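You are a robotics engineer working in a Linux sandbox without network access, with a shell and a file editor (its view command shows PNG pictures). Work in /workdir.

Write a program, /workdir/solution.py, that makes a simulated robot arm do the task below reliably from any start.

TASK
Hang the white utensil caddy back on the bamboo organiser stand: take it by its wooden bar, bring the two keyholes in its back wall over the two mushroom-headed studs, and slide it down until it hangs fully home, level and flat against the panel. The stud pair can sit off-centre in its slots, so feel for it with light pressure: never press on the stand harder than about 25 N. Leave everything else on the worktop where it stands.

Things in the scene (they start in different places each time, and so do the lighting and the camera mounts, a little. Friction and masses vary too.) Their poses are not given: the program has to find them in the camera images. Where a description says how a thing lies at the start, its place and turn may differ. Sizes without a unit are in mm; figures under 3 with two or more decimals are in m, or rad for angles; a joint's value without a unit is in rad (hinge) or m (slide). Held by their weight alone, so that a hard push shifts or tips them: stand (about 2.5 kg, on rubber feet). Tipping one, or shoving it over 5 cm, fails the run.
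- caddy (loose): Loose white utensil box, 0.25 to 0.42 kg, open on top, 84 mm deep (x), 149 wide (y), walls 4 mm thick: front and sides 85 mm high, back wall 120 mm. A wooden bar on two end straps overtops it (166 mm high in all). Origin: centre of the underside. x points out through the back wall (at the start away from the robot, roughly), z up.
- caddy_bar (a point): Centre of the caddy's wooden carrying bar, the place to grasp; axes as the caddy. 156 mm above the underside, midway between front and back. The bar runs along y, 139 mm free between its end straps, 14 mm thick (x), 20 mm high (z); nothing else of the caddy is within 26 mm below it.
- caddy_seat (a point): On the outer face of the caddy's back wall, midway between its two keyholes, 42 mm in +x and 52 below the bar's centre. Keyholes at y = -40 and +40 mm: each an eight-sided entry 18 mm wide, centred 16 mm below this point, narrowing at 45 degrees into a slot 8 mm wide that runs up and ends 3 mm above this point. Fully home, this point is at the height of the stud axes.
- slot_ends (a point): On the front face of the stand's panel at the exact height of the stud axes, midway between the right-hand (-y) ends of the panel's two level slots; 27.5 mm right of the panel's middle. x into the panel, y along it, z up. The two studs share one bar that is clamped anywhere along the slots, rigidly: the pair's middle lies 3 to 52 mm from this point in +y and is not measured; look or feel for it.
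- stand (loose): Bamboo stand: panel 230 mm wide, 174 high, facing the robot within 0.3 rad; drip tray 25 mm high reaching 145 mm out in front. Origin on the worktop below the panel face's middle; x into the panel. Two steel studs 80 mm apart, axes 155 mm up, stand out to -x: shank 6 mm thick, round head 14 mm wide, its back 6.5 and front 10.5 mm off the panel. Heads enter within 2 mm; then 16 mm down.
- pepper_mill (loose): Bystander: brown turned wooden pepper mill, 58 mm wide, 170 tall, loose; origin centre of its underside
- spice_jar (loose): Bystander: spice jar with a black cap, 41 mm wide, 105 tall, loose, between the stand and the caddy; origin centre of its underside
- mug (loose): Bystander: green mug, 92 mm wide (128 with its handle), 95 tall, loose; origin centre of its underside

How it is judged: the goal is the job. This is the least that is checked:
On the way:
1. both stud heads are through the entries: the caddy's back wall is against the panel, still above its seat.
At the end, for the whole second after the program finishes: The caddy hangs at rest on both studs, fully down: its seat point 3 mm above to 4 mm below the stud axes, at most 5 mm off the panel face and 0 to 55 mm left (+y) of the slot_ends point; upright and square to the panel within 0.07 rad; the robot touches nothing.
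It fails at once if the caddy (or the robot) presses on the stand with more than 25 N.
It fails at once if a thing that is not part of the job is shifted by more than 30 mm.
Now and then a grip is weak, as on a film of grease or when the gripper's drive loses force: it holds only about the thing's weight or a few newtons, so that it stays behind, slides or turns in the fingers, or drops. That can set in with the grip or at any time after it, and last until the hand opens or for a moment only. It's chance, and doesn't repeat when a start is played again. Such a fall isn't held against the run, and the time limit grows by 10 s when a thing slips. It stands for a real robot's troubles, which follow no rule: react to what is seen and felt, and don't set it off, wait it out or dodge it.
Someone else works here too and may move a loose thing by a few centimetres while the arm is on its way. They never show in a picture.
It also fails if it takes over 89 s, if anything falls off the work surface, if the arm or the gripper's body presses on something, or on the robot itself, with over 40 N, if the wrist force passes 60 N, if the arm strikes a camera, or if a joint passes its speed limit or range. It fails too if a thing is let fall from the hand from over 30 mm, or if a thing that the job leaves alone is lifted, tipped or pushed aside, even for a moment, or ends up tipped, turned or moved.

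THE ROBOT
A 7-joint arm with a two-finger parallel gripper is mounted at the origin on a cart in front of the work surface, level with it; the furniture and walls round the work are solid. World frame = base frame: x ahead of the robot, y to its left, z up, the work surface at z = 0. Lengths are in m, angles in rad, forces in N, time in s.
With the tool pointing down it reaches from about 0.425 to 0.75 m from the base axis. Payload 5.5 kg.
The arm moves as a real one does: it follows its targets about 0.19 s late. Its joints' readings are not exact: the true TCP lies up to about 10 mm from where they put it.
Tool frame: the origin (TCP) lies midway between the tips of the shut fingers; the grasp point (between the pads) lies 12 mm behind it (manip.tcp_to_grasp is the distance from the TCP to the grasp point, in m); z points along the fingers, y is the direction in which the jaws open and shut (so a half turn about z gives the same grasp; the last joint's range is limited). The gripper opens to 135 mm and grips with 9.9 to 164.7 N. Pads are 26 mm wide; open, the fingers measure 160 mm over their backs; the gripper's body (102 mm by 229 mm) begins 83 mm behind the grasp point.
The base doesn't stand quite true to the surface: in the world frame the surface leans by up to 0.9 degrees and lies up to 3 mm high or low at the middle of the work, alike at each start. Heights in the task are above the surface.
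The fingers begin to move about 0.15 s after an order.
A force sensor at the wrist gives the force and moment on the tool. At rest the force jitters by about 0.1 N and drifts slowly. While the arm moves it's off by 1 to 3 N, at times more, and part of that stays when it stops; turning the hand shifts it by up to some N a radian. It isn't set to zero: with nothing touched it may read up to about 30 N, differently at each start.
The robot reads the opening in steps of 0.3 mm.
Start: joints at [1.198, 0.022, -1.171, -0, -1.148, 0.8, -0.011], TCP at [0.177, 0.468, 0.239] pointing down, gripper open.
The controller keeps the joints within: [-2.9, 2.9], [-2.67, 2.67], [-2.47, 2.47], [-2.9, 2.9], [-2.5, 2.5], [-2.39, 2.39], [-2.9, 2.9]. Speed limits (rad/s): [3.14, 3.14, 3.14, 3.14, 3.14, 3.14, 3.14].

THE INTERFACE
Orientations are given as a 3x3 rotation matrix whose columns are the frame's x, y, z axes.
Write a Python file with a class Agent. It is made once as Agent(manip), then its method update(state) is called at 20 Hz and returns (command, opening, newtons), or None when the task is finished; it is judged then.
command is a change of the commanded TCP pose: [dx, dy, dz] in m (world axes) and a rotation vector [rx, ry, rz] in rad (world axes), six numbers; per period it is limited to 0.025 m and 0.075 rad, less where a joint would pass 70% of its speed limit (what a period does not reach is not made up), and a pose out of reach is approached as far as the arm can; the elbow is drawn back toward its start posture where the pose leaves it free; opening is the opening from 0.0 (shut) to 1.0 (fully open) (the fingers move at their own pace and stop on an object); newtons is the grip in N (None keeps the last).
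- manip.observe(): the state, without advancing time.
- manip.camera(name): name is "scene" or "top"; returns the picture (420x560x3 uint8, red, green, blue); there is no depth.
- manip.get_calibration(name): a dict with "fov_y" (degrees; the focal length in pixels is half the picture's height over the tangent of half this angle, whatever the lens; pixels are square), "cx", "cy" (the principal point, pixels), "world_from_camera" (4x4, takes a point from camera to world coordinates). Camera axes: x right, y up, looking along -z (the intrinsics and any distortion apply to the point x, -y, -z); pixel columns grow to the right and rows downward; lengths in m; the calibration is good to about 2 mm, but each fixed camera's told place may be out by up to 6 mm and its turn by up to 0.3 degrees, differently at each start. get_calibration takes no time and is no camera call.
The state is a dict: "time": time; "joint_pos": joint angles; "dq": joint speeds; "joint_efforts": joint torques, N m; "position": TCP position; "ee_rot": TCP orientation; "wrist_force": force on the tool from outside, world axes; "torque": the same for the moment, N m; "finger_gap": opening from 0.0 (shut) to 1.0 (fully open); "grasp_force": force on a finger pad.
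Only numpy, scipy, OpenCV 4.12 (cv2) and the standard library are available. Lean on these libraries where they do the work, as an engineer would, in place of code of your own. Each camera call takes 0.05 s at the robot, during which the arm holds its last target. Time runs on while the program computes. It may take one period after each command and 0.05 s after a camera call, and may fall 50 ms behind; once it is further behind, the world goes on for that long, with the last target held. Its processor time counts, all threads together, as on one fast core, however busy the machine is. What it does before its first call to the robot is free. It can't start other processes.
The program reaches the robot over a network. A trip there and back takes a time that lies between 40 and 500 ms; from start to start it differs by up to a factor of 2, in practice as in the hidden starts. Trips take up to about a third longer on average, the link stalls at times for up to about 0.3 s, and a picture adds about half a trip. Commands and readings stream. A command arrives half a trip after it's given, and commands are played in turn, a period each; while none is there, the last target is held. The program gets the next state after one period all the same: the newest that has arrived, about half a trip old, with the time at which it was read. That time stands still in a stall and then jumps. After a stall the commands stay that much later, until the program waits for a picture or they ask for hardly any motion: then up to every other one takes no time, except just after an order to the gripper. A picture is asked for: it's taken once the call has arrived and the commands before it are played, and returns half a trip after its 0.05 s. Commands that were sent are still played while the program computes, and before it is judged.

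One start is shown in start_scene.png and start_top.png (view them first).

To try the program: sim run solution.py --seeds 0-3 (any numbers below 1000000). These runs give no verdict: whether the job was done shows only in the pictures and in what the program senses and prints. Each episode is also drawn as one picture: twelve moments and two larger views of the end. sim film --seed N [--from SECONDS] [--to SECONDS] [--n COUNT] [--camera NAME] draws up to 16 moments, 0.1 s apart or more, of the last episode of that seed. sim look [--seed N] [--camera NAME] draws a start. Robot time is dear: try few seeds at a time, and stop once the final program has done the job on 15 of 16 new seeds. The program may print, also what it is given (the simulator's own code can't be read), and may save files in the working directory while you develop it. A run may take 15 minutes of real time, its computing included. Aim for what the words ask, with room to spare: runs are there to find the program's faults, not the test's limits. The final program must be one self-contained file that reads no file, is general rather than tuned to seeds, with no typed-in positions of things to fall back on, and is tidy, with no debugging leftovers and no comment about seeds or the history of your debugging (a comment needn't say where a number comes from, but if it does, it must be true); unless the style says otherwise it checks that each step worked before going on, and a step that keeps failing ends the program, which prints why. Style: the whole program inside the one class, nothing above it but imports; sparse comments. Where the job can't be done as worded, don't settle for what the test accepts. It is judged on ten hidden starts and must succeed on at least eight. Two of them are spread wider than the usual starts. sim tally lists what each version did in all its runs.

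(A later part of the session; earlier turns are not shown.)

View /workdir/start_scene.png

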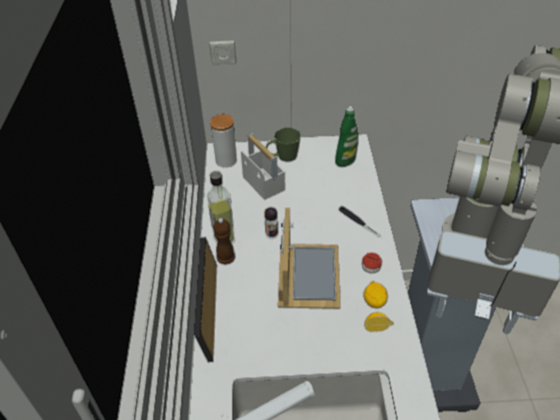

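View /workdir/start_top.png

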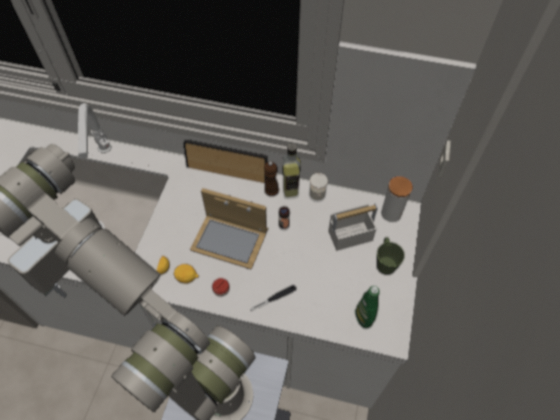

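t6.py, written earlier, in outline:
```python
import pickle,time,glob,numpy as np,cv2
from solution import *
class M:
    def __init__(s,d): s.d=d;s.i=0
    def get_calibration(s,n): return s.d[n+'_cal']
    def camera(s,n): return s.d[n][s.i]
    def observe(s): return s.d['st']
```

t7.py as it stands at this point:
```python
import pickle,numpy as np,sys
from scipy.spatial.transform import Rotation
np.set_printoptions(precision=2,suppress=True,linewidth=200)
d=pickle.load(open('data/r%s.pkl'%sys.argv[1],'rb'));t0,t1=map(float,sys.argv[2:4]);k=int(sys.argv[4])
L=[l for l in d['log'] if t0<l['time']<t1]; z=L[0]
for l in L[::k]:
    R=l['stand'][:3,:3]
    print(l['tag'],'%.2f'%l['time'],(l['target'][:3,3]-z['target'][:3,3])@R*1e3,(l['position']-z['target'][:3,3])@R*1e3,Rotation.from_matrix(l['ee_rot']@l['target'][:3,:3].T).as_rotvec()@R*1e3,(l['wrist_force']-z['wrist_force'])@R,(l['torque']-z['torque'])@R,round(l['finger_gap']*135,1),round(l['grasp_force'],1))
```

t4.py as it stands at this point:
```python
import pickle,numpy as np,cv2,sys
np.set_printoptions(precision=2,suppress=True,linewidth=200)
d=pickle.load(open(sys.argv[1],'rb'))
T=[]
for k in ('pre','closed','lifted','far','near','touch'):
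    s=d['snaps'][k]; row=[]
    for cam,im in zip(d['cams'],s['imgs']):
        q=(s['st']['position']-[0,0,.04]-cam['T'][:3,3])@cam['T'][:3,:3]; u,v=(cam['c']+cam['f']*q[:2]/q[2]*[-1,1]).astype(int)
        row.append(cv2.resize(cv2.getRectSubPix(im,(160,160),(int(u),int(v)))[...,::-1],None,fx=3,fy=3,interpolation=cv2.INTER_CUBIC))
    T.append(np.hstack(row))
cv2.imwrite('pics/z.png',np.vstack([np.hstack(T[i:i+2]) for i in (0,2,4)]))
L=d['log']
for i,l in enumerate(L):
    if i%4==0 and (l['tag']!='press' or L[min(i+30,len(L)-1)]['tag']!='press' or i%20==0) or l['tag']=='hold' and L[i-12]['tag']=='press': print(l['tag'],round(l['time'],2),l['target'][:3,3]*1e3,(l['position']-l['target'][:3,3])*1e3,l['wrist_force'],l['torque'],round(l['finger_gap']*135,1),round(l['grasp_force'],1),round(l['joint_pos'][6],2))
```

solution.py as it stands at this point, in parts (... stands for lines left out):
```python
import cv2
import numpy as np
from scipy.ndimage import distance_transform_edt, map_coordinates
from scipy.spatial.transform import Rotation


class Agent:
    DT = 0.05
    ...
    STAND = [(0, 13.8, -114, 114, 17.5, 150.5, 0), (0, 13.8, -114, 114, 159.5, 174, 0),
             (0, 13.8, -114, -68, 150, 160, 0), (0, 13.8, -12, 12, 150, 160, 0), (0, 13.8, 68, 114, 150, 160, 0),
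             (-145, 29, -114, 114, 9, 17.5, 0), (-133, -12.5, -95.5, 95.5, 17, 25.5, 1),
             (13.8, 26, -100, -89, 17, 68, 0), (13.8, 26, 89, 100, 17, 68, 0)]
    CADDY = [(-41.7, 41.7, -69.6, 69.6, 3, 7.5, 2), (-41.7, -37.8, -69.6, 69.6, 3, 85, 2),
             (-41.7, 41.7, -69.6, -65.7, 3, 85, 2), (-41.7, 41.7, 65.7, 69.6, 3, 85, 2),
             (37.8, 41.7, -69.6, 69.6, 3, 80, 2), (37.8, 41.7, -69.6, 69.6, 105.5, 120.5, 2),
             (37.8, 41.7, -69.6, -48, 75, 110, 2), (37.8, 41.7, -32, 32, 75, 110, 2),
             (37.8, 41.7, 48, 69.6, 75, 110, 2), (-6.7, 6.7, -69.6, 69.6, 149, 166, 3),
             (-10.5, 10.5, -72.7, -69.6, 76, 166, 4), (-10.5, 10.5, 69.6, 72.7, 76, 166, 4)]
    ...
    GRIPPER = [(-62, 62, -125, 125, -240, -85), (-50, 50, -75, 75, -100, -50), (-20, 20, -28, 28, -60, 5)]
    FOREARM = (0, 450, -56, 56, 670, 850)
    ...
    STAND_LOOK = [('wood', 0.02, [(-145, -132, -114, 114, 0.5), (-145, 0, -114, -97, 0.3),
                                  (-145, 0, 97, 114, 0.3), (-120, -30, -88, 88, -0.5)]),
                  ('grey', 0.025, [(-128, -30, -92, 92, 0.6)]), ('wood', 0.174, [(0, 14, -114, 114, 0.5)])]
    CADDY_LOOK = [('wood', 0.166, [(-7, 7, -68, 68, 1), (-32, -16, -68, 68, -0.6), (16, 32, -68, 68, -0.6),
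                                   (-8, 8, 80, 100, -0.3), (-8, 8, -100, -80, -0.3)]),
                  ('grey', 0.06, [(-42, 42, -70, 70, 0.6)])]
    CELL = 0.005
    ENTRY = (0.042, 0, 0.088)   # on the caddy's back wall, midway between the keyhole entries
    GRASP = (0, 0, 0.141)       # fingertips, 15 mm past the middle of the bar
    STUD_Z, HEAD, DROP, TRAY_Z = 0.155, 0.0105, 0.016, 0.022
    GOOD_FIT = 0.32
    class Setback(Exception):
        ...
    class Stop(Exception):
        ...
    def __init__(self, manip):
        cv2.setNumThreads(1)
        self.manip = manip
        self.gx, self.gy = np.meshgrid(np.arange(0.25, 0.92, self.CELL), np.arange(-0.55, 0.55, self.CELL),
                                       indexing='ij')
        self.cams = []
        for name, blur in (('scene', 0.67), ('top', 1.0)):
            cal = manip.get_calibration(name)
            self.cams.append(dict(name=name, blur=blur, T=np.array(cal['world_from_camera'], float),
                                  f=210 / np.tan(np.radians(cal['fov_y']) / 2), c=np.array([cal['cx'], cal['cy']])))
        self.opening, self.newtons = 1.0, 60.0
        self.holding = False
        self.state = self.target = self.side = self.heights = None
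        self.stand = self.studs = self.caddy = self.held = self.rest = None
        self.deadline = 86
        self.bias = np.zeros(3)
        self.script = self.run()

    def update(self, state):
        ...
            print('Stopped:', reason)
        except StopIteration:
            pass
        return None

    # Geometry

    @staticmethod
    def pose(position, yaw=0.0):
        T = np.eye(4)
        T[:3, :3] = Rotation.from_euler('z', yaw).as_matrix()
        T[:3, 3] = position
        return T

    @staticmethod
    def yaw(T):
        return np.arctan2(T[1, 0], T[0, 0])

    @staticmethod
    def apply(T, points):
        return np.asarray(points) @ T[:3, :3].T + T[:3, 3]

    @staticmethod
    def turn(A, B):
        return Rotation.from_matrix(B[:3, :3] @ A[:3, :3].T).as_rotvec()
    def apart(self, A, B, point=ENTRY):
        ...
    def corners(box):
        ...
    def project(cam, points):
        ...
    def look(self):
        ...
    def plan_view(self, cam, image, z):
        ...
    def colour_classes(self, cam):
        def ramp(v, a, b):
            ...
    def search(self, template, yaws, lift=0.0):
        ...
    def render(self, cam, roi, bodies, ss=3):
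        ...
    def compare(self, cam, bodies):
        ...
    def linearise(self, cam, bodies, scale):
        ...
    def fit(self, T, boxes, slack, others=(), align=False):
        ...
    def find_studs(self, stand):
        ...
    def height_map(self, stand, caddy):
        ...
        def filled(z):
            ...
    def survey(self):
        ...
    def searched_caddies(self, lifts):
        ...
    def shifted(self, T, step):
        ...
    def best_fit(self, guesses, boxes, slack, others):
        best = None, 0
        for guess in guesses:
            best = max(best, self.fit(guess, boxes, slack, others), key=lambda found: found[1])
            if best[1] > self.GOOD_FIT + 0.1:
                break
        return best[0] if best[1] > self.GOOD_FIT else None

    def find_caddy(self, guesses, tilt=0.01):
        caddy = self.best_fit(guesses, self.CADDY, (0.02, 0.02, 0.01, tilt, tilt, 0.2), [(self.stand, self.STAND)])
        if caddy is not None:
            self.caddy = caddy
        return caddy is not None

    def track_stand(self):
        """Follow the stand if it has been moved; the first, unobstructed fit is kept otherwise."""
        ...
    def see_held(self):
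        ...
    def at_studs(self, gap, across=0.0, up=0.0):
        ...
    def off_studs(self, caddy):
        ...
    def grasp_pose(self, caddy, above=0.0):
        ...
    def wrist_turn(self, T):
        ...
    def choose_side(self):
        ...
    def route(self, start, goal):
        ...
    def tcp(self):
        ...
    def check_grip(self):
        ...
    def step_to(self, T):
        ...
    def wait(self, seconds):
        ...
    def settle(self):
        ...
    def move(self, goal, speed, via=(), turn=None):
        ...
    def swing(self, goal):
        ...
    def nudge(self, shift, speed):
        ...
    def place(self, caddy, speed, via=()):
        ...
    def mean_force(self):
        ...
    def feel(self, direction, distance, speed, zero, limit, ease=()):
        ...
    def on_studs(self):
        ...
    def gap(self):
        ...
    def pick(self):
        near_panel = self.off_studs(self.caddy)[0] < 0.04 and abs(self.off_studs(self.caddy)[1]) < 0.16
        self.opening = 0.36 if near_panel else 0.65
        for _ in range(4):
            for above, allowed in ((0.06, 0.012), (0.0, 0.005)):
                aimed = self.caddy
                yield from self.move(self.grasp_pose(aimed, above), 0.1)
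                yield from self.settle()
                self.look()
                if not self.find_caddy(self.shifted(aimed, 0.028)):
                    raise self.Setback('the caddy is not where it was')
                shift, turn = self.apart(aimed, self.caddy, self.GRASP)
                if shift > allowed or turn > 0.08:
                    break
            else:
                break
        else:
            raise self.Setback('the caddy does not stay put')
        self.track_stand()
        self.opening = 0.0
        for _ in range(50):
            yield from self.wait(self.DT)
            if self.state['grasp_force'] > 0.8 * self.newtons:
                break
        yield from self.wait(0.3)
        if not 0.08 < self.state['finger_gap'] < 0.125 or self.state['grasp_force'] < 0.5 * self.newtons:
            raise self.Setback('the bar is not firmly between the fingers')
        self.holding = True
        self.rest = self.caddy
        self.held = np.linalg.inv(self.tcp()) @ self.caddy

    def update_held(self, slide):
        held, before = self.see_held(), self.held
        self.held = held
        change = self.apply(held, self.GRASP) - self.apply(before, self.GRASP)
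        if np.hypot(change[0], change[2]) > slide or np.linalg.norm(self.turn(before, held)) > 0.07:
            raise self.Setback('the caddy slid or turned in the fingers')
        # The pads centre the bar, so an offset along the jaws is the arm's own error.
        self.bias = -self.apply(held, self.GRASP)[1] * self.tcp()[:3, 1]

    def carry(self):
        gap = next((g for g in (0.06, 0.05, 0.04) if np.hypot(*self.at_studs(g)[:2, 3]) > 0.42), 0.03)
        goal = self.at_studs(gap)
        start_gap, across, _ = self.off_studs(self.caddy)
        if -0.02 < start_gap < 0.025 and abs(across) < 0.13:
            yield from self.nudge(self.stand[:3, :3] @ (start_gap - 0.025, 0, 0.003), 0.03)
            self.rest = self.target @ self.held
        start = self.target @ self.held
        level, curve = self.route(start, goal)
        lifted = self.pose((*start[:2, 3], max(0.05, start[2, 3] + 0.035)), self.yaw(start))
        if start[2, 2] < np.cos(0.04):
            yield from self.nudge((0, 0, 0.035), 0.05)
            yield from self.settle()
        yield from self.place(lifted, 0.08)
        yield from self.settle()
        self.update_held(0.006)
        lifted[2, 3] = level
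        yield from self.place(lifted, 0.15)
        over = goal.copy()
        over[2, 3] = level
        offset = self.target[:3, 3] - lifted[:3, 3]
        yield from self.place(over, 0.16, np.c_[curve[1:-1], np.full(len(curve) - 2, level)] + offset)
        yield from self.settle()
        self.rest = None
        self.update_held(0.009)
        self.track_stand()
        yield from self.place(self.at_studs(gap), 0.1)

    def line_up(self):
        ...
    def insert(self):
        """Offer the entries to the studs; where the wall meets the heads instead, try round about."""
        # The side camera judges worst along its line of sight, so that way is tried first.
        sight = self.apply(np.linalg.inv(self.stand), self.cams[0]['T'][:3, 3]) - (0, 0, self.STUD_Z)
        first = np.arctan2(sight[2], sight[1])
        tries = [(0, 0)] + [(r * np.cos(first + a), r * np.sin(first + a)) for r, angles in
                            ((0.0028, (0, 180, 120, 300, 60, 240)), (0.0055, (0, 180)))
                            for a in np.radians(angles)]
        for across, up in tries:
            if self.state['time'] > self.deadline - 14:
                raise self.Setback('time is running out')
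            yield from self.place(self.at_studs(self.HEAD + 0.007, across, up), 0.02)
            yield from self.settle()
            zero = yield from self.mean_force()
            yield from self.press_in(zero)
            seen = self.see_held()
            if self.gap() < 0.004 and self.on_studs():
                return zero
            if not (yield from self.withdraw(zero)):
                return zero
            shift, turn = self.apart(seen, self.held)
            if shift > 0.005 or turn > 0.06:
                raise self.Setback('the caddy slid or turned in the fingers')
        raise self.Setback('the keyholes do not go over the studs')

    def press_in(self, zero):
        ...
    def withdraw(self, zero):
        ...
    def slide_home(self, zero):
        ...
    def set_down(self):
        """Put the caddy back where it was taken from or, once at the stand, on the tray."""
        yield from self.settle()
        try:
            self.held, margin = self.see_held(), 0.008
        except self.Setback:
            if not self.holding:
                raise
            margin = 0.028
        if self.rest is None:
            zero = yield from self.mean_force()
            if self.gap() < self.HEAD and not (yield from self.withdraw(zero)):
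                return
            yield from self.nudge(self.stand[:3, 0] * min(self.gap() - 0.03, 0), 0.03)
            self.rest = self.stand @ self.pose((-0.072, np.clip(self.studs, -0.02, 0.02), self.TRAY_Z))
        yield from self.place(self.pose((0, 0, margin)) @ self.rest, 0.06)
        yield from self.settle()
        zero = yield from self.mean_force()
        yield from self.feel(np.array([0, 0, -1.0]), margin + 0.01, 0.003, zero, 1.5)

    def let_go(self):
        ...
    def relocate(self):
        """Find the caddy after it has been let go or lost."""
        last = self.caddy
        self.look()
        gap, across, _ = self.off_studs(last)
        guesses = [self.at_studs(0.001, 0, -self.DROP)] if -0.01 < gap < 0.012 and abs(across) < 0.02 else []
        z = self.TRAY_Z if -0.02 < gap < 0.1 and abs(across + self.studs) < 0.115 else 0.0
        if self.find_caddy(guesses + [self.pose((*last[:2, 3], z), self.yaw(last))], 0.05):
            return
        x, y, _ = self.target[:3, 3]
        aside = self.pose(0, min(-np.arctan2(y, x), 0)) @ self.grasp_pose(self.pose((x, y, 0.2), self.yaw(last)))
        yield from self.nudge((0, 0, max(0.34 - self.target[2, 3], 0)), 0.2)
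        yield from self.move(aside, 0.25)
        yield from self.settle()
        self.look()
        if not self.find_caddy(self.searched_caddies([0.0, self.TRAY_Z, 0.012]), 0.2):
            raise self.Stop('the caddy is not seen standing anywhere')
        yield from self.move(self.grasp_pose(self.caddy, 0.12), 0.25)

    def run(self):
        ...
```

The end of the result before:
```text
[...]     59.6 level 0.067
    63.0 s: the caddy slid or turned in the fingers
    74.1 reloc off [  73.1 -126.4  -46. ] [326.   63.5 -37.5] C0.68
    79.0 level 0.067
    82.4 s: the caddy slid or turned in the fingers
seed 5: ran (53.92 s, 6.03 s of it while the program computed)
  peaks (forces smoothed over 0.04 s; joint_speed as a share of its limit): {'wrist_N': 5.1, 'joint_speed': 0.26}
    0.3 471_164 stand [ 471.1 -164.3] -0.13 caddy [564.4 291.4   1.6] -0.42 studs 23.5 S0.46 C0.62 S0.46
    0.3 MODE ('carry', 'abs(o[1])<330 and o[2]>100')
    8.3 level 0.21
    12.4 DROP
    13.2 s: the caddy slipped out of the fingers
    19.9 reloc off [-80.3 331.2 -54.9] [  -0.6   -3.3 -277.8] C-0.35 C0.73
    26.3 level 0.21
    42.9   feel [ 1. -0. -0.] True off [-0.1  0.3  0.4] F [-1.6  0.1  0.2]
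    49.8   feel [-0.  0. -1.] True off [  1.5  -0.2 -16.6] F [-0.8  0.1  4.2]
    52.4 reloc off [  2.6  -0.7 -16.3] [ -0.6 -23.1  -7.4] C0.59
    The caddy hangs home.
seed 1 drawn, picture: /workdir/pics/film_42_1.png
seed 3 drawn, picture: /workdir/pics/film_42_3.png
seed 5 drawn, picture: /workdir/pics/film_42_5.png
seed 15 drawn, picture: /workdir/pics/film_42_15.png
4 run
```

```bash
cd /workdir; cat > t9.py <<'E'
import pickle,numpy as np,cv2,sys
from solution import *
from t6 import M
np.set_printoptions(precision=1,suppress=True,linewidth=200)
d=pickle.load(open('data/r%s.pkl'%sys.argv[1],'rb'));T=[]
for s in d['snaps']:
    if not float(sys.argv[2])<s['st']['time']<float(sys.argv[3]): continue
    row=[]
    for cam,im in zip(d['cams'],s['imgs']):
        u,v=Agent.project(cam,s['caddy'][:3,3]+[0,0,.1])
        row.append(cv2.resize(cv2.getRectSubPix(im,(130,130),(int(u),int(v)))[...,::-1],None,fx=3,fy=3,interpolation=cv2.INTER_CUBIC))
    T.append(cv2.putText(np.hstack(row),'%s %.1f'%(s['tag'],s['st']['time']),(5,20),0,.7,(0,0,255),2))
T+=[T[0]*0]*(len(T)%2)
cv2.imwrite('pics/z.png',np.vstack([np.hstack(T[i:i+2]) for i in range(0,len(T),2)]))
p=None
for l in d['log']:
    h=l['held']
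    if h is not None and (p is None or (h!=p).any()): print(l['tag'],round(l['time'],1),(h[:3,:3]@Agent.GRASP+h[:3,3])*1e3,None if p is None else Agent.turn(p,h)*1e3);p=h
E
python3 t9.py 580_312 29 53; python3 t7.py 580_312 31 47 6 | cut -c1-170
```

View /workdir/pics/z.png

```text
carry 13.1 [ 0.5 -0.8  0.7] None
carry 14.5 [ 0.5 -2.3 -0.6] [-12.7   0.7  -0.4]
carry 33.0 [ 1.  -1.1 -0.1] [12.2 -0.6  2.4]
set_down 35.5 [10.5 -1.7 10. ] [-9.1 12.3 -2.4]
set_down 36.3 [10.4 -1.9 10.2] [ 1.2  1.9 -0.3]
carry 59.6 [ 1.8 -1.2  0.4] [  9.9 -15.2   1.6]
set_down 62.4 [10.2 -1.9  9.6] [-9.3 14.4 -2.3]
set_down 63.2 [10.2 -2.   9.8] [0.5 1.6 1. ]
carry 79.0 [ 0.9 -1.6 -0.3] [  9.5 -16.1   2. ]
set_down 81.8 [10.8 -1.8  9.6] [-9.3 11.4 -1.7]
set_down 82.7 [10.9 -1.9  9.8] [-0.4  0.4 -0.7]
pick 31.03 [0. 0. 0.] [-0.05  0.08  1.25] [1.31 0.05 0.92] [0. 0. 0.] [0. 0. 0.] 87.8 0.0
pick 32.04 [0. 0. 0.] [0.36 0.22 0.69] [ 1.15 -0.64 -0.14] [-0.06 -0.35 -0.14] [-0.  0. -0.] 87.8 0.0
pick 32.35 [0. 0. 0.] [0.36 0.23 0.69] [ 1.16 -0.63 -0.14] [-0.04 -0.22 -0.15] [0.   0.   0.01] 72.1 0.0
pick 32.66 [0. 0. 0.] [0.41 0.2  0.69] [ 1.11 -0.71 -0.27] [ 1.58 -1.41 -1.56] [-0.37 -0.31 -0.05] 13.8 60.0
carry 32.95 [-0.    0.    0.38] [0.75 0.15 0.66] [ 0.99 -1.49 -0.57] [-0.52 -0.52  0.07] [-0.13  0.23  0.07] 13.8 60.0
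carry 33.26 [-0.07  0.02 15.67] [0.76 0.15 0.67] [ 0.99 -1.5  -0.57] [-0.55 -0.49  0.11] [-0.13  0.22  0.06] 13.8 60.0
carry 33.56 [-0.16  0.04 33.49] [ 1.39 -0.48  9.77] [-0.81 -2.61 -2.13] [-0.12 -0.79 -2.56] [-0.29  0.04  0.01] 13.8 60.0
carry 33.86 [-0.16  0.04 35.  ] [ 0.14 -1.56 29.5 ] [-4.06 -0.69 -0.21] [-0.1  -0.08 -2.89] [-0.32  0.04  0.01] 13.8 60.0
carry 34.15 [-0.16  0.04 35.  ] [ 0.05  0.72 35.55] [-0.13 -1.27  1.51] [ 0.02 -0.29 -3.15] [-0.28  0.02  0.  ] 13.8 60.0
carry 34.45 [ 0.2  11.09 36.68] [ 0.06  0.8  36.09] [80.37 -3.88  1.09] [ 0.23 -0.17 -3.  ] [-0.28  0.02 -0.  ] 13.8 60.0
carry 34.75 [ 1.17 41.27 41.27] [-2.54  9.98 34.85] [262.82   3.09  -2.93] [-0.23 -1.38 -3.21] [-0.31 -0.02  0.  ] 13.8 60.0
carry 35.05 [ 1.27 44.23 41.72] [-2.41 34.99 40.07] [84.62  7.34 -2.17] [-0.07  1.76 -2.69] [ 0.49 -0.03  0.  ] 13.8 60.0
carry 35.35 [ 1.27 44.23 41.72] [-0.33 44.26 42.48] [10.24  2.75 -1.67] [ 0.43 -0.12 -2.74] [ 0.58 -0.04  0.01] 13.8 60.0
set_down 36.27 [ 1.27 44.23 41.72] [ 1.45 44.53 42.26] [ 1.32 -0.09  0.01] [ 0.15 -0.33 -2.95] [ 0.58 -0.01  0.01] 13.8 60.0
set_down 37.12 [ 0.92 30.91 34.73] [ 1.46 44.51 42.25] [-113.85    6.85    1.54] [ 0.03 -0.28 -2.99] [ 0.58 -0.    0.01] 13.8 60.0
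set_down 37.42 [ 0.34  9.36 23.41] [ 2.29 34.23 37.34] [-234.16   19.02    4.73] [ 0.75 -0.01 -2.66] [ 0.5  -0.07  0.01] 13.8 60.0
set_down 37.73 [ 0.25  5.68 21.48] [ 0.85 13.75 25.37] [-88.85  14.86   3.46] [ 0.02 -1.07 -3.46] [-0.16  0.    0.01] 13.8 60.0
set_down 38.01 [ 0.25  5.68 21.48] [ 1.21  5.65 22.59] [-9.81  3.01  0.94] [-0.15 -0.58 -3.08] [-0.33  0.03 -0.01] 13.8 60.0
set_down 38.33 [ 0.25  5.68 21.48] [ 0.38  5.85 21.38] [0.35 1.86 0.39] [-0.14 -0.57 -3.24] [-0.32  0.04  0.01] 13.8 60.0
set_down 38.62 [ 0.25  5.68 21.48] [ 0.44  5.87 21.98] [ 1.06  0.11 -0.04] [-0.16 -0.52 -2.98] [-0.33  0.04  0.  ] 13.8 60.0
set_down 38.93 [ 0.25  5.68 20.58] [ 0.46  5.91 22.01] [ 1.23 -0.13 -0.1 ] [-0.21 -0.55 -3.07] [-0.33  0.04  0.  ] 13.8 60.0
set_down 39.23 [ 0.26  5.68 19.68] [ 0.37  5.97 21.37] [ 1.38  0.01 -0.03] [ 0.17 -0.42 -2.92] [-0.33  0.05  0.  ] 13.8 60.0
set_down 39.52 [ 0.26  5.67 18.78] [ 0.24  6.06 20.51] [1.58 0.25 0.06] [ 0.02 -0.21 -2.93] [-0.33  0.04  0.  ] 13.8 60.0
set_down 39.83 [ 0.26  5.67 17.88] [ 0.1   6.15 19.57] [1.8  0.51 0.14] [-0.16 -0.27 -2.84] [-0.33  0.05  0.  ] 13.8 60.0
set_down 40.12 [ 0.27  5.67 16.98] [-0.03  6.24 18.7 ] [2.01 0.75 0.21] [-0.35 -0.45 -2.95] [-0.33  0.05  0.01] 13.8 60.0
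set_down 40.42 [ 0.27  5.67 16.08] [-0.17  6.34 17.83] [2.21 1.   0.33] [-0.45 -0.52 -3.09] [-0.34  0.05 -0.  ] 13.8 60.0
set_down 40.71 [ 0.28  5.67 15.18] [-0.1   6.37 16.98] [2.34 0.9  0.26] [-0.65 -0.28 -3.06] [-0.33  0.06  0.  ] 13.8 60.0
set_down 41.02 [ 0.28  5.67 14.28] [ 0.53  6.3  16.15] [ 2.32 -0.26 -0.15] [-0.3  -0.25 -2.68] [-0.33  0.05 -0.  ] 13.8 60.0
set_down 41.33 [ 0.28  5.67 13.38] [ 0.61  6.33 15.28] [ 2.46 -0.42 -0.2 ] [-0.21 -0.19 -3.03] [-0.33  0.04  0.  ] 13.8 60.0
set_down 41.63 [ 0.29  5.67 12.48] [ 0.65  6.38 14.39] [ 2.6  -0.5  -0.23] [-0.13  0.07 -3.07] [-0.32  0.05  0.  ] 13.8 60.0
set_down 41.92 [ 0.29  5.67 11.58] [ 0.68  6.43 13.54] [ 2.74 -0.55 -0.25] [-0.08 -0.23 -2.86] [-0.33  0.06  0.  ] 13.8 60.0
set_down 42.23 [ 0.3   5.66 10.68] [ 0.53  5.56 12.38] [ 1.13 -0.16 -0.67] [-0.13 -0.66 -3.39] [-0.32  0.05  0.  ] 13.8 60.0
set_down 42.53 [0.3  5.66 9.78] [ 0.55  5.62 11.5 ] [ 1.27 -0.22 -0.67] [ 0.1  -0.28 -3.01] [-0.33  0.05  0.  ] 13.8 60.0
set_down 42.82 [0.31 5.66 8.88] [ 0.58  5.67 10.68] [ 1.42 -0.27 -0.7 ] [ 0.16 -0.2  -3.27] [-0.33  0.04 -0.  ] 13.8 60.0
set_down 43.12 [0.31 5.66 7.98] [0.6  5.71 9.79] [ 1.56 -0.34 -0.72] [ 0.09 -0.14 -3.17] [-0.32  0.05  0.  ] 13.8 60.0
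set_down 43.41 [0.31 5.66 7.08] [0.62 5.76 8.98] [ 1.68 -0.41 -0.74] [-0.25 -0.5  -2.99] [-0.33  0.05  0.  ] 13.8 60.0
set_down 43.72 [0.32 5.66 6.18] [0.46 5.65 7.88] [ 0.49 -0.15  0.01] [-0.36 -0.13 -3.07] [-0.32  0.05 -0.  ] 13.8 60.0
set_down 44.03 [0.32 5.66 5.28] [0.48 5.69 6.97] [ 0.63 -0.21 -0.01] [-0.25 -0.13 -2.94] [-0.32  0.04 -0.  ] 13.8 60.0
set_down 44.32 [0.33 5.66 4.38] [0.51 5.74 6.16] [ 0.76 -0.29 -0.04] [-0.11 -0.13 -2.88] [-0.33  0.04  0.  ] 13.8 60.0
set_down 44.63 [0.33 5.66 3.48] [0.54 5.78 5.26] [ 0.89 -0.39 -0.06] [-0.06 -0.03 -3.11] [-0.31  0.05 -0.  ] 13.8 60.0
let_go 44.92 [0.33 5.66 3.48] [0.56 5.83 4.44] [ 1.01 -0.45 -0.08] [-0.19 -0.18 -3.33] [-0.33  0.05 -0.  ] 13.8 60.0
let_go 45.23 [0.33 5.66 4.67] [0.68 5.82 4.35] [ 1.   -0.7  -0.15] [-0.37 -0.12 -0.34] [-0.02  0.02 -0.  ] 46.5 0.0
let_go 45.53 [ 0.13  5.71 47.54] [0.67 5.82 4.35] [ 1.02 -0.68 -0.15] [-0.36 -0.02 -0.27] [-0.02  0.02  0.  ] 48.5 0.0
let_go 45.83 [ 0.01  5.74 73.48] [ 2.52  3.78 33.25] [-4.53 -4.75 -0.57] [-0.09 -0.5  -0.39] [-0.05  0.06  0.01] 48.5 0.0
let_go 46.12 [ 0.01  5.74 73.48] [ 1.67  6.52 70.75] [-2.61 -7.64  2.72] [-0.43 -0.26  0.33] [0.01 0.04 0.  ] 48.5 0.0
let_go 46.43 [ 0.01  5.74 73.48] [ 0.42  6.16 73.8 ] [ 0.47 -1.21  0.65] [ 0.1  -0.48 -0.16] [-0.03  0.02  0.01] 48.5 0.0
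```

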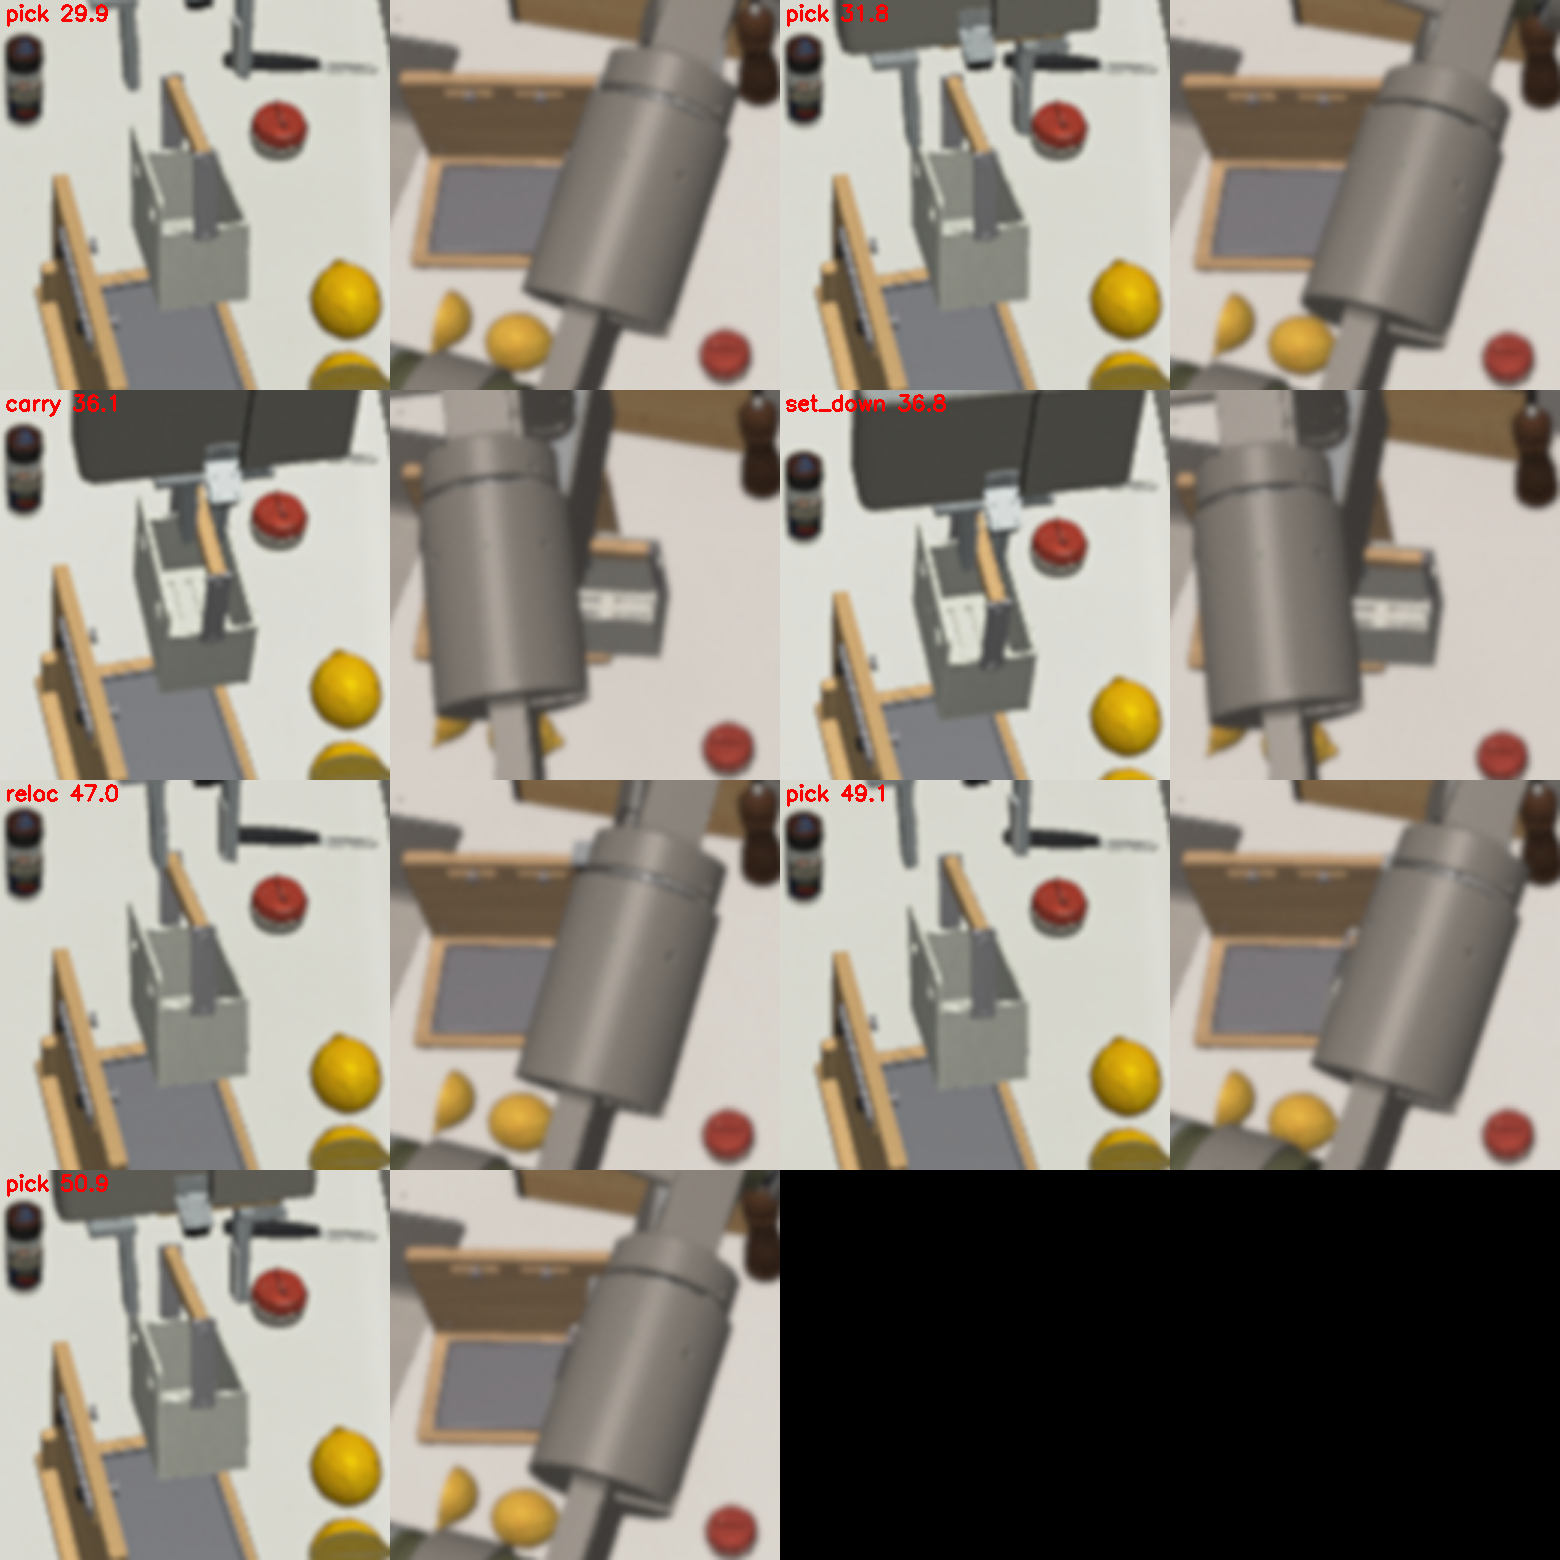

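```bash
cd /workdir; python3 - <<'E'
import pickle,numpy as np
d=pickle.load(open('data/r625_268.pkl','rb'));L=d['log'];f0=L[0]['wrist_force']
for l in L:
    if np.linalg.norm(l['wrist_force']-f0)>6.5: print(l['tag'],round(l['time'],2),(l['wrist_force']-f0).round(1),((l['position']-l['target'][:3,3])*1e3).round(1),round(l['finger_gap']*135,1))
s=open('solution.py').read()
def rep(a,b):
    global s
    assert s.count(a)==1,(s.count(a),a)
    s=s.replace(a,b)
rep("""    def find_caddy(self, guesses, tilt=0.01):
        caddy = self.best_fit(guesses, self.CADDY, (0.02, 0.02, 0.01, tilt, tilt, 0.2), [(self.stand, self.STAND)])
""","""    def find_caddy(self, guesses, rise=0.01, tilt=0.01):
        caddy = self.best_fit(guesses, self.CADDY, (0.02, 0.02, rise, tilt, tilt, 0.2), [(self.stand, self.STAND)])
""")
rep("""                if not self.find_caddy(self.shifted(aimed, 0.028)):""","""                # The arm may hide one view now, so the height found earlier is kept.
                if not self.find_caddy(self.shifted(aimed, 0.028), rise=1e-4):""")
rep("""        guesses = [self.at_studs(0.001, 0, -self.DROP)] if -0.01 < gap < 0.012 and abs(across) < 0.02 else []
        z = self.TRAY_Z if -0.02 < gap < 0.1 and abs(across + self.studs) < 0.115 else 0.0
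        if self.find_caddy(guesses + [self.pose((*last[:2, 3], z), self.yaw(last))], 0.05):
            return
""","""        if -0.01 < gap < 0.012 and abs(across) < 0.02:
            if self.find_caddy([self.at_studs(0.002, 0, -self.DROP)], tilt=0.05) and self.on_studs():
                return
        z = self.TRAY_Z if -0.02 < gap < 0.1 and abs(across + self.studs) < 0.115 else 0.0
        standing = self.pose((*last[:2, 3], z), self.yaw(last))
        if self.find_caddy([standing], rise=1e-3, tilt=0.05) and not self.leans(self.caddy):
            return
        rough = [self.caddy]
""")
rep("""        if not self.find_caddy(self.searched_caddies([0.0, self.TRAY_Z, 0.012]), 0.2):
""","""        if not self.find_caddy(chain(rough, self.searched_caddies([0.0, self.TRAY_Z, 0.012])), tilt=0.2):
""")
rep("        rough = [self.caddy]\n","")
rep("chain(rough, ","chain([self.caddy], ")
rep("import cv2\n","from itertools import chain\n\nimport cv2\n")
rep("if start[2, 2] < np.cos(0.04):","if self.leans(start):")
rep("""    @staticmethod
    def corners""","""    @staticmethod
    def leans(T):
        return T[2, 2] < np.cos(0.04)

    @staticmethod
    def corners""")
rep("""        if np.hypot(change[0], change[2]) > slide or np.linalg.norm(self.turn(before, held)) > 0.07:
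""","""        moved = max(np.hypot(change[0], change[2]) / slide, np.linalg.norm(self.turn(before, held)) / 0.07)
        if moved > 1 + 1.5 * self.regrips:
            self.regrips += 1
""")
rep("        self.deadline = 86\n","        self.regrips = 0\n        self.deadline = 86\n")
rep("""    def update_held(self, slide):
""","""    def update_held(self, slide):
        \"\"\"A caddy that shifts in the hand calls for a new grip; after that, a small shift is just allowed for.\"\"\"
""")
open('solution.py','w').write(s)
E
(cat solution.py dbg.txt inj.txt; echo "MODES={'580_312':('carry','abs(o[1])<200'),'657_176':('carry','abs(o[1])<150'),'648_130':('slide','o[2]<-3')}") > ex.py; sim run ex.py --seeds 3,6,11 | grep -v -e printed:
```

```text
carry 28.73 [1.3 1.4 6.9] [ 3.5 -0.3  0. ] 13.4
carry 28.77 [1.6 1.4 7.4] [ 5.4 -0.8 -0.4] 13.4
carry 28.83 [1.4 1.5 8.2] [ 7.6 -1.4 -0.9] 13.4
carry 28.88 [1.3 1.5 9.1] [ 9.8 -2.  -1.4] 13.4
carry 28.93 [ 1.4  1.7 11.2] [11.8 -2.5 -1.9] 13.4
carry 28.97 [ 1.4  1.8 14.2] [13.3 -2.9 -2.2] 13.4
seed 3: ran (77.92 s, 5.03 s of it while the program computed)
  peaks (forces smoothed over 0.04 s; joint_speed as a share of its limit): {'wrist_N': 3.95, 'joint_speed': 0.31}; upsets: ['caddy was moved 25 mm at 5.7 s']
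    0.4 580_312 stand [580.2 312.8] 0.2 caddy [ 573.6 -307.9   -3.5] -0.41 studs -3.6 S0.56 C0.74 S0.56
    0.4 MODE ('carry', 'abs(o[1])<200')
    13.1 level 0.067
    15.0 carry held [ 0.2 -2.8 -0.4] drot [-13.6   0.8  -0.7] off [  99.7 -605.7  -15.8] [   0.9    9.  -609. ] C0.75 C0.75 C0.78 S0.55 C0.78
    17.9 DROP
    18.8 s: the caddy slipped out of the fingers
    25.3 reloc off [  76.  -122.8  -34.9] [317.6  56.7 -94.8] C-0.22 C0.71
    30.5 level 0.067
    33.7 carry held [16.  -2.1 13.6] drot [-13.2  18.6  -3.5] off [  76.5 -110.    -8.9] [-19.5   5.8 -94.7] C0.71 C0.68 S0.57 C0.76
    33.7 s: the caddy slid or turned in the fingers
    34.5 set_down held [16.  -2.3 13.7] drot [0.4 1.6 0.4] off [  76.2 -110.2   -9.1] [-21.1   5.  -95. ] C0.75
    48.1 reloc off [  74.2 -128.   -44.7] [324.7  59.  -58.3] C0.60 C0.70
    52.9 level 0.067
    56.2 carry held [ 5.3 -1.8  6.4] drot [-4.1 12.2 -0.5] off [  74.1 -103.6  -11.2] [-11.9  -2.6 -59.8] C0.70 C0.68 S0.57 C0.75
    58.4 carry held [ 5.4 -2.2  6.5] drot [ 1.2  1.6 -2.2] off [59.2  0.   0.1] [-0.4 -1.6  2. ] C0.65
    60.6 line_up held [ 5.5 -2.2  7.5] drot [-8.7  2.7  1.6] off [22.2  0.2 -0.9] [-2.9  8.2 -1.4] S0.60 C0.62
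    66.2   feel [ 1.  0. -0.] True off [1.3 0.3 0.4] F [-1.7  0.4  0.1]
    66.7 insert held [ 5.6 -1.9  7.8] drot [-3.2 -0.9  0.9] off [ 1.4  0.2 -0.1] [ 1.1  4.7 -0.9] S0.60 C0.61
    73.7   feel [-0.  0. -1.] True off [  2.3  -0.1 -16.3] F [-1.2 -0.4  3.9]
    74.2 slide held [ 5.6 -1.7  7.6] drot [ 6.6 -2.1 -1.4] off [  2.5  -0.1 -16.2] [ 4.1 -6.8  1.4] C0.63
    76.4 reloc off [  2.9  -0.  -16. ] [  7.3 -17.   -0.7] C0.66
    The caddy hangs home.
seed 6: ran (25.02 s, 5.68 s of it while the program computed)
  peaks (forces smoothed over 0.04 s; joint_speed as a share of its limit): {'wrist_N': 4.31, 'joint_speed': 0.22}
    0.3 657_176 stand [657.8 176.7] -0.07 caddy [ 591.2 -233.1   -3.1] 0.07 studs -18.4 S0.58 C0.77 S0.58
    0.3 MODE ('carry', 'abs(o[1])<150')
    9.6 level 0.067
    11.3 carry held [-0.6  2.7  0. ] drot [17.   4.6 -2.3] off [  -5.  -387.9  -15.5] [  0.8  10.2 144.1] C0.77 C0.82 S0.57 C0.76
    13.9 DROP
    14.9 s: the caddy slipped out of the fingers
    Stopped: the caddy is not seen standing anywhere
seed 11: ran (54.06 s, 3.81 s of it while the program computed)
  peaks (forces smoothed over 0.04 s; joint_speed as a share of its limit): {'wrist_N': 4.99, 'joint_speed': 0.26}
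    0.3 648_130 stand [648.1 130.2] -0.28 caddy [ 468.4 -129.     0.6] -0.54 studs 5.6 S0.64 C0.74 S0.64
    0.3 MODE ('slide', 'o[2]<-3')
    9.7 level 0.067
    11.3 carry held [ 0.5  4.5 -0. ] drot [ 6.5 -1.3 -2.7] off [  65.  -314.2  -16.9] [  -3.   -16.4 -255. ] C0.74 C0.76 S0.64 C0.78
    14.8 carry held [-0.8  4.2  1.4] drot [ 5.6 -1.2 -0.7] off [59.3  1.8 -1.6] [ 0.7 -6.1  0.6] C0.66
    16.9 line_up held [-0.9  4.   1.8] drot [-5.2 -0.7 -0.5] off [22.2  0.9  0. ] [4.  4.4 0.6] S0.65 C0.65
    20.7   feel [ 1. -0. -0.] True off [ 8.9 -0.2  0.5] F [-3.   0.1  0.3]
    21.1 insert held [-0.5  4.5  5.5] drot [-24.4  12.2  -4.2] off [10.6 -1.1 -4.3] [-4.8 28.2  4.3] S0.65 C0.67
    22.8 s: the caddy slid or turned in the fingers
    23.3 set_down held [-0.6  4.2  5.3] drot [-21.6  12.6  -0.2] off [17.4 -0.4 -3.9] [-4.5 23.8  0.3] C0.67
    28.8   feel [ 0.  0. -1.] True off [ 29.6   0.7 -45.3] F [-0.3 -0.4  3.7]
    31.1 reloc off [ 30.7  -0.2 -45.9] [23.1  0.5 -4.3] C0.62
    35.4 level 0.067
    36.8 carry held [0.5 4.3 3.3] drot [-15.7   4.5  -4. ] off [ 33.8   1.1 -13.7] [-0.4  6.3 -1.2] C0.63 C0.64 S0.66 C0.65
    39.0 carry held [0.2 4.8 3.2] drot [ 6.   1.8 -2. ] off [60.1  0.7 -0.1] [-2.3 -5.8  1.9] C0.66
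    41.1 line_up held [0.5 4.4 3.5] drot [-4.6  0.6  2.7] off [21.8  0.1  0.1] [ 2.   4.1 -2.7] S0.65 C0.66
    47.6   feel [ 1. -0. -0.] True off [-0.1  0.3  0.5] F [-1.5 -0.2  0.4]
    48.0 insert held [0.8 4.5 4.1] drot [-6.1 -0.1 -4.5] off [ 0.2  0.1 -0.4] [2.8 5.8 4.6] S0.65 C0.68
    49.5 DROP
    49.9   feel [-0.  0. -1.] True off [ 1.   0.4 -4.2] F [-0.5 -0.1  3.2]
    50.2 slide held [ 1.8  6.5 15. ] drot [ 16.2 -17.9  -1.8] off [  2.2   0.3 -15.7] [ 13.8 -21.7   1.3] C0.65
    52.4 reloc off [  2.3   0.  -15.3] [ 18.7 -21.9   1.9] C0.63
    The caddy hangs home.
seed 3 drawn, picture: /workdir/pics/film_45_3.png
seed 6 drawn, picture: /workdir/pics/film_45_6.png
seed 11 drawn, picture: /workdir/pics/film_45_11.png
3 run
```

```bash
cd /workdir; python3 t9.py 657_176 13 30 | tail -1
```

View /workdir/pics/film_45_6.png

```text
carry 10.9 [-0.6  2.7  0. ] [17.   4.6 -2.3]
```

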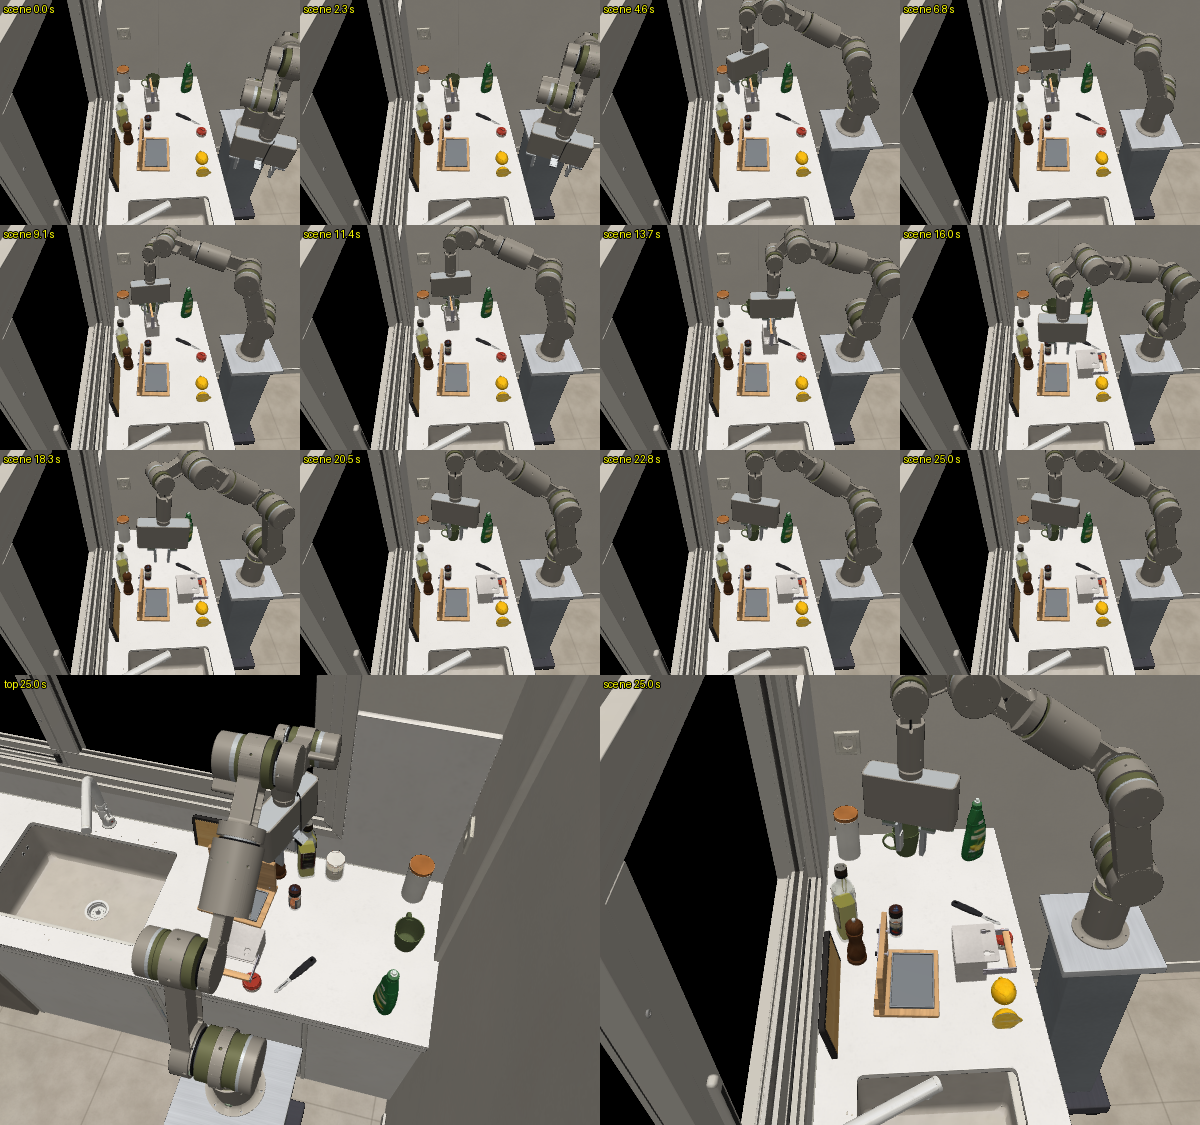

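```bash
cd /workdir; python3 - <<'E'
s=open('solution.py').read()
def rep(a,b):
    global s
    assert s.count(a)==1,(s.count(a),a)
    s=s.replace(a,b)
rep("""        x, y, _ = self.target[:3, 3]
        aside = self.pose(0, min(-np.arctan2(y, x), 0)) @ self.grasp_pose(self.pose((x, y, 0.2), self.yaw(last)))
        yield from self.nudge((0, 0, max(0.34 - self.target[2, 3], 0)), 0.2)
        yield from self.move(aside, 0.25)
""","""        # The forearm hides the worktop a little to its left from the top camera, so it swings past to the left.
        bearing = np.arctan2(last[1, 3], last[0, 3])
        swing = 0.0 if bearing < -0.1 else min(0.7, 1.2 - bearing)
        place = 0.52 * np.cos(bearing), 0.52 * np.sin(bearing), 0.2
        yield from self.nudge((0, 0, max(0.3 - self.target[2, 3], 0)), 0.2)
        yield from self.move(self.pose(0, swing) @ self.grasp_pose(self.pose(place, self.yaw(last))), 0.25)
""")
rep("""        yield from self.move(self.grasp_pose(self.caddy, 0.12), 0.25)
""","""        yield from self.move(self.pose((0, 0, 0.06)) @ self.grasp_pose(self.caddy, 0.06), 0.25)
""")
rep("""            yield from self.nudge(self.stand[:3, :3] @ (start_gap - 0.025, 0, 0.003), 0.03)
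            self.rest = self.target @ self.held
""","""            # Come out from under the studs before lifting.
            back = self.stand[:3, 0] * (start_gap - 0.025)
            yield from self.nudge((0, 0, 0.008 if start_gap > self.HEAD + 0.003 else 0.003), 0.02)
            yield from self.settle()
            yield from self.feel(-self.stand[:3, 0], 0.025 - start_gap, 0.008, (yield from self.mean_force()), 5.0)
            self.rest = self.pose(back) @ self.rest
""")
rep("            back = self.stand[:3, 0] * (start_gap - 0.025)\n","")
rep("""            yield from self.feel(-self.stand[:3, 0], 0.025 - start_gap, 0.008, (yield from self.mean_force()), 5.0)
            self.rest = self.pose(back) @ self.rest
""","""            zero = yield from self.mean_force()
            yield from self.feel(-self.stand[:3, 0], 0.025 - start_gap, 0.008, zero, 5.0)
            self.rest = None
""")
open('solution.py','w').write(s)
E
(cat solution.py dbg.txt inj.txt; echo "MODES={'580_312':('carry','abs(o[1])<200'),'625_268':('insert','o[0]<14'),'646_188':('carry','o[2]>-55')}") > ex.py; sim run ex.py --seeds 3,1,17 | grep -v -e printed:
```

```text
seed 3: ran (57.74 s, 5.33 s of it while the program computed)
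  peaks (forces smoothed over 0.04 s; joint_speed as a share of its limit): {'wrist_N': 4.46, 'joint_speed': 0.37}; upsets: ['caddy was moved 25 mm at 6.1 s']
    0.4 580_312 stand [580.2 312.8] 0.2 caddy [ 573.6 -307.9   -3.5] -0.41 studs -3.6 S0.56 C0.74 S0.56
    0.4 MODE ('carry', 'abs(o[1])<200')
    13.1 level 0.067
    14.9 carry held [ 0.3 -2.9 -0.4] drot [-12.8   1.1  -0.7] off [  99.5 -605.7  -15.9] [   0.4    8.3 -608.9] C0.75 C0.75 C0.78 S0.55 C0.78
    17.8 DROP
    18.7 s: the caddy slipped out of the fingers
    27.5 reloc off [  80.6 -137.   -51.3] [ 300.8   47.5 -109.2] C-0.23 C-0.32 C0.70
    32.6 level 0.067
    35.8 carry held [-0.  -2.1  2.1] drot [5.1 1.6 4.9] off [  78.6 -109.   -13.7] [  -0.2   -9.8 -111.9] C0.68 C0.64 S0.56 C0.76
    38.1 carry held [-0.5 -2.6  1.8] drot [ 1.   3.2 -3.2] off [59.3  0.7  0.4] [-1.7 -1.4  3.2] C0.65
    40.4 line_up held [ 0.  -2.1  3.5] drot [-6.5  2.6  4.7] off [22.6 -0.4 -1.4] [-2.5  6.1 -4.7] S0.60 C0.61
    46.2   feel [ 1.  0. -0.] True off [ 1.3 -0.1  0.5] F [-1.1  0.1  0.5]
    46.8 insert held [-0.1 -2.   3.7] drot [-5.   0.8 -1.6] off [1.4 0.1 0.1] [-1.3  5.   1.4] S0.60 C0.61
    53.5   feel [-0.  0. -1.] True off [  2.1  -1.9 -16.4] F [-0.8  1.3  4.7]
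    54.0 slide held [ 0.3 -1.6  3.8] drot [ 4.7 -4.1 -3.3] off [  2.3  -1.8 -16.6] [ 6.1 -4.3  3.1] C0.64
    56.3 reloc off [  2.8  -1.3 -16. ] [  8.1 -16.5  -0.3] C0.66
    The caddy hangs home.
seed 1: ran (61.27 s, 4.18 s of it while the program computed)
  peaks (forces smoothed over 0.04 s; joint_speed as a share of its limit): {'wrist_N': 13.96, 'joint_speed': 0.26}
    0.3 625_268 stand [625.5 268.6] -0.26 caddy [ 589.6 -175.8   -6. ] -0.15 studs 9.7 S0.60 C0.73 S0.60
    0.3 MODE ('insert', 'o[0]<14')
    9.7 level 0.067
    11.4 carry held [0.9 1.7 1.4] drot [ 4.   0.8 -6.1] off [-118.4 -442.7  -10.9] [-14.1  -8.7 113.7] C0.73 C0.73 S0.60 C0.78
    15.9 carry held [ 0.6 -1.9 -2.5] drot [5.5 6.3 6.8] off [56.   0.1  3.8] [-6.3 -3.9 -6.9] C0.63
    18.2 line_up held [ 0.7 -1.5 -2.5] drot [ 0.5 -1.4 -2.8] off [22.3  0.5  0.7] [ 2.6 -1.4  2.8] S0.63 C0.63
    20.5 DROP
    21.3 s: the caddy slipped out of the fingers
    29.2 reloc off [  8.1  11.3 -40.6] [-18.1 -65.9  -4.5] S0.64 C0.60 C0.61 C0.60
    36.9 level 0.067
    39.6 carry held [ 0.3 -1.3  0.7] drot [ 6.5 -2.3 -1. ] off [19.6 12.7 -4.7] [-12.4 -11.6  -2.1] C0.59 C0.57 S0.65 C0.63
    41.8 carry held [-0.2 -1.9  0.8] drot [-2.7  2.  -0.2] off [59.6  0.7 -0.6] [-0.2  3.   0.2] C0.62
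    43.9 line_up held [ 0.2 -1.5  1. ] drot [ 3.1 -3.5 -1.4] off [22.2  0.3  0.5] [ 4.1 -4.3  1.4] S0.63 C0.63
    50.5   feel [ 1. -0. -0.] True off [-0.3  0.   0.5] F [-1.8  0.   1.4]
    50.9 insert held [ 0.4 -1.2  1.1] drot [0.5 3.1 0.6] off [0.2 0.1 0.4] [-1.9  0.7 -0.3] S0.64 C0.64
    57.0   feel [-0.  0. -1.] True off [  0.2   0.1 -15.7] F [-0.8  0.1  3.6]
    57.5 slide held [ 0.6 -0.7  1.4] drot [8.9 2.1 3.4] off [  0.6  -0.5 -15.7] [-3.7 -9.2 -3.7] C0.65
    59.7 reloc off [  2.1  -0.4 -15.7] [ -7.7 -24.2  -2.3] C0.65
    The caddy hangs home.
seed 17: ran (19.37 s, 4.7 s of it while the program computed)
  peaks (forces smoothed over 0.04 s; joint_speed as a share of its limit): {'wrist_N': 4.55, 'joint_speed': 0.23}
    0.3 646_188 stand [646.1 188.7] -0.07 caddy [ 512.3 -175.    -3. ] 0.1 studs -23.2 S0.52 C0.64 S0.51
    0.3 MODE ('carry', 'o[2]>-55')
    9.6 level 0.067
    10.2 DROP
    11.2 s: the caddy slipped out of the fingers
    Stopped: the caddy is not seen standing anywhere
seed 1 drawn, picture: /workdir/pics/film_48_1.png
seed 3 drawn, picture: /workdir/pics/film_48_3.png
seed 17 drawn, picture: /workdir/pics/film_48_17.png
3 run
```

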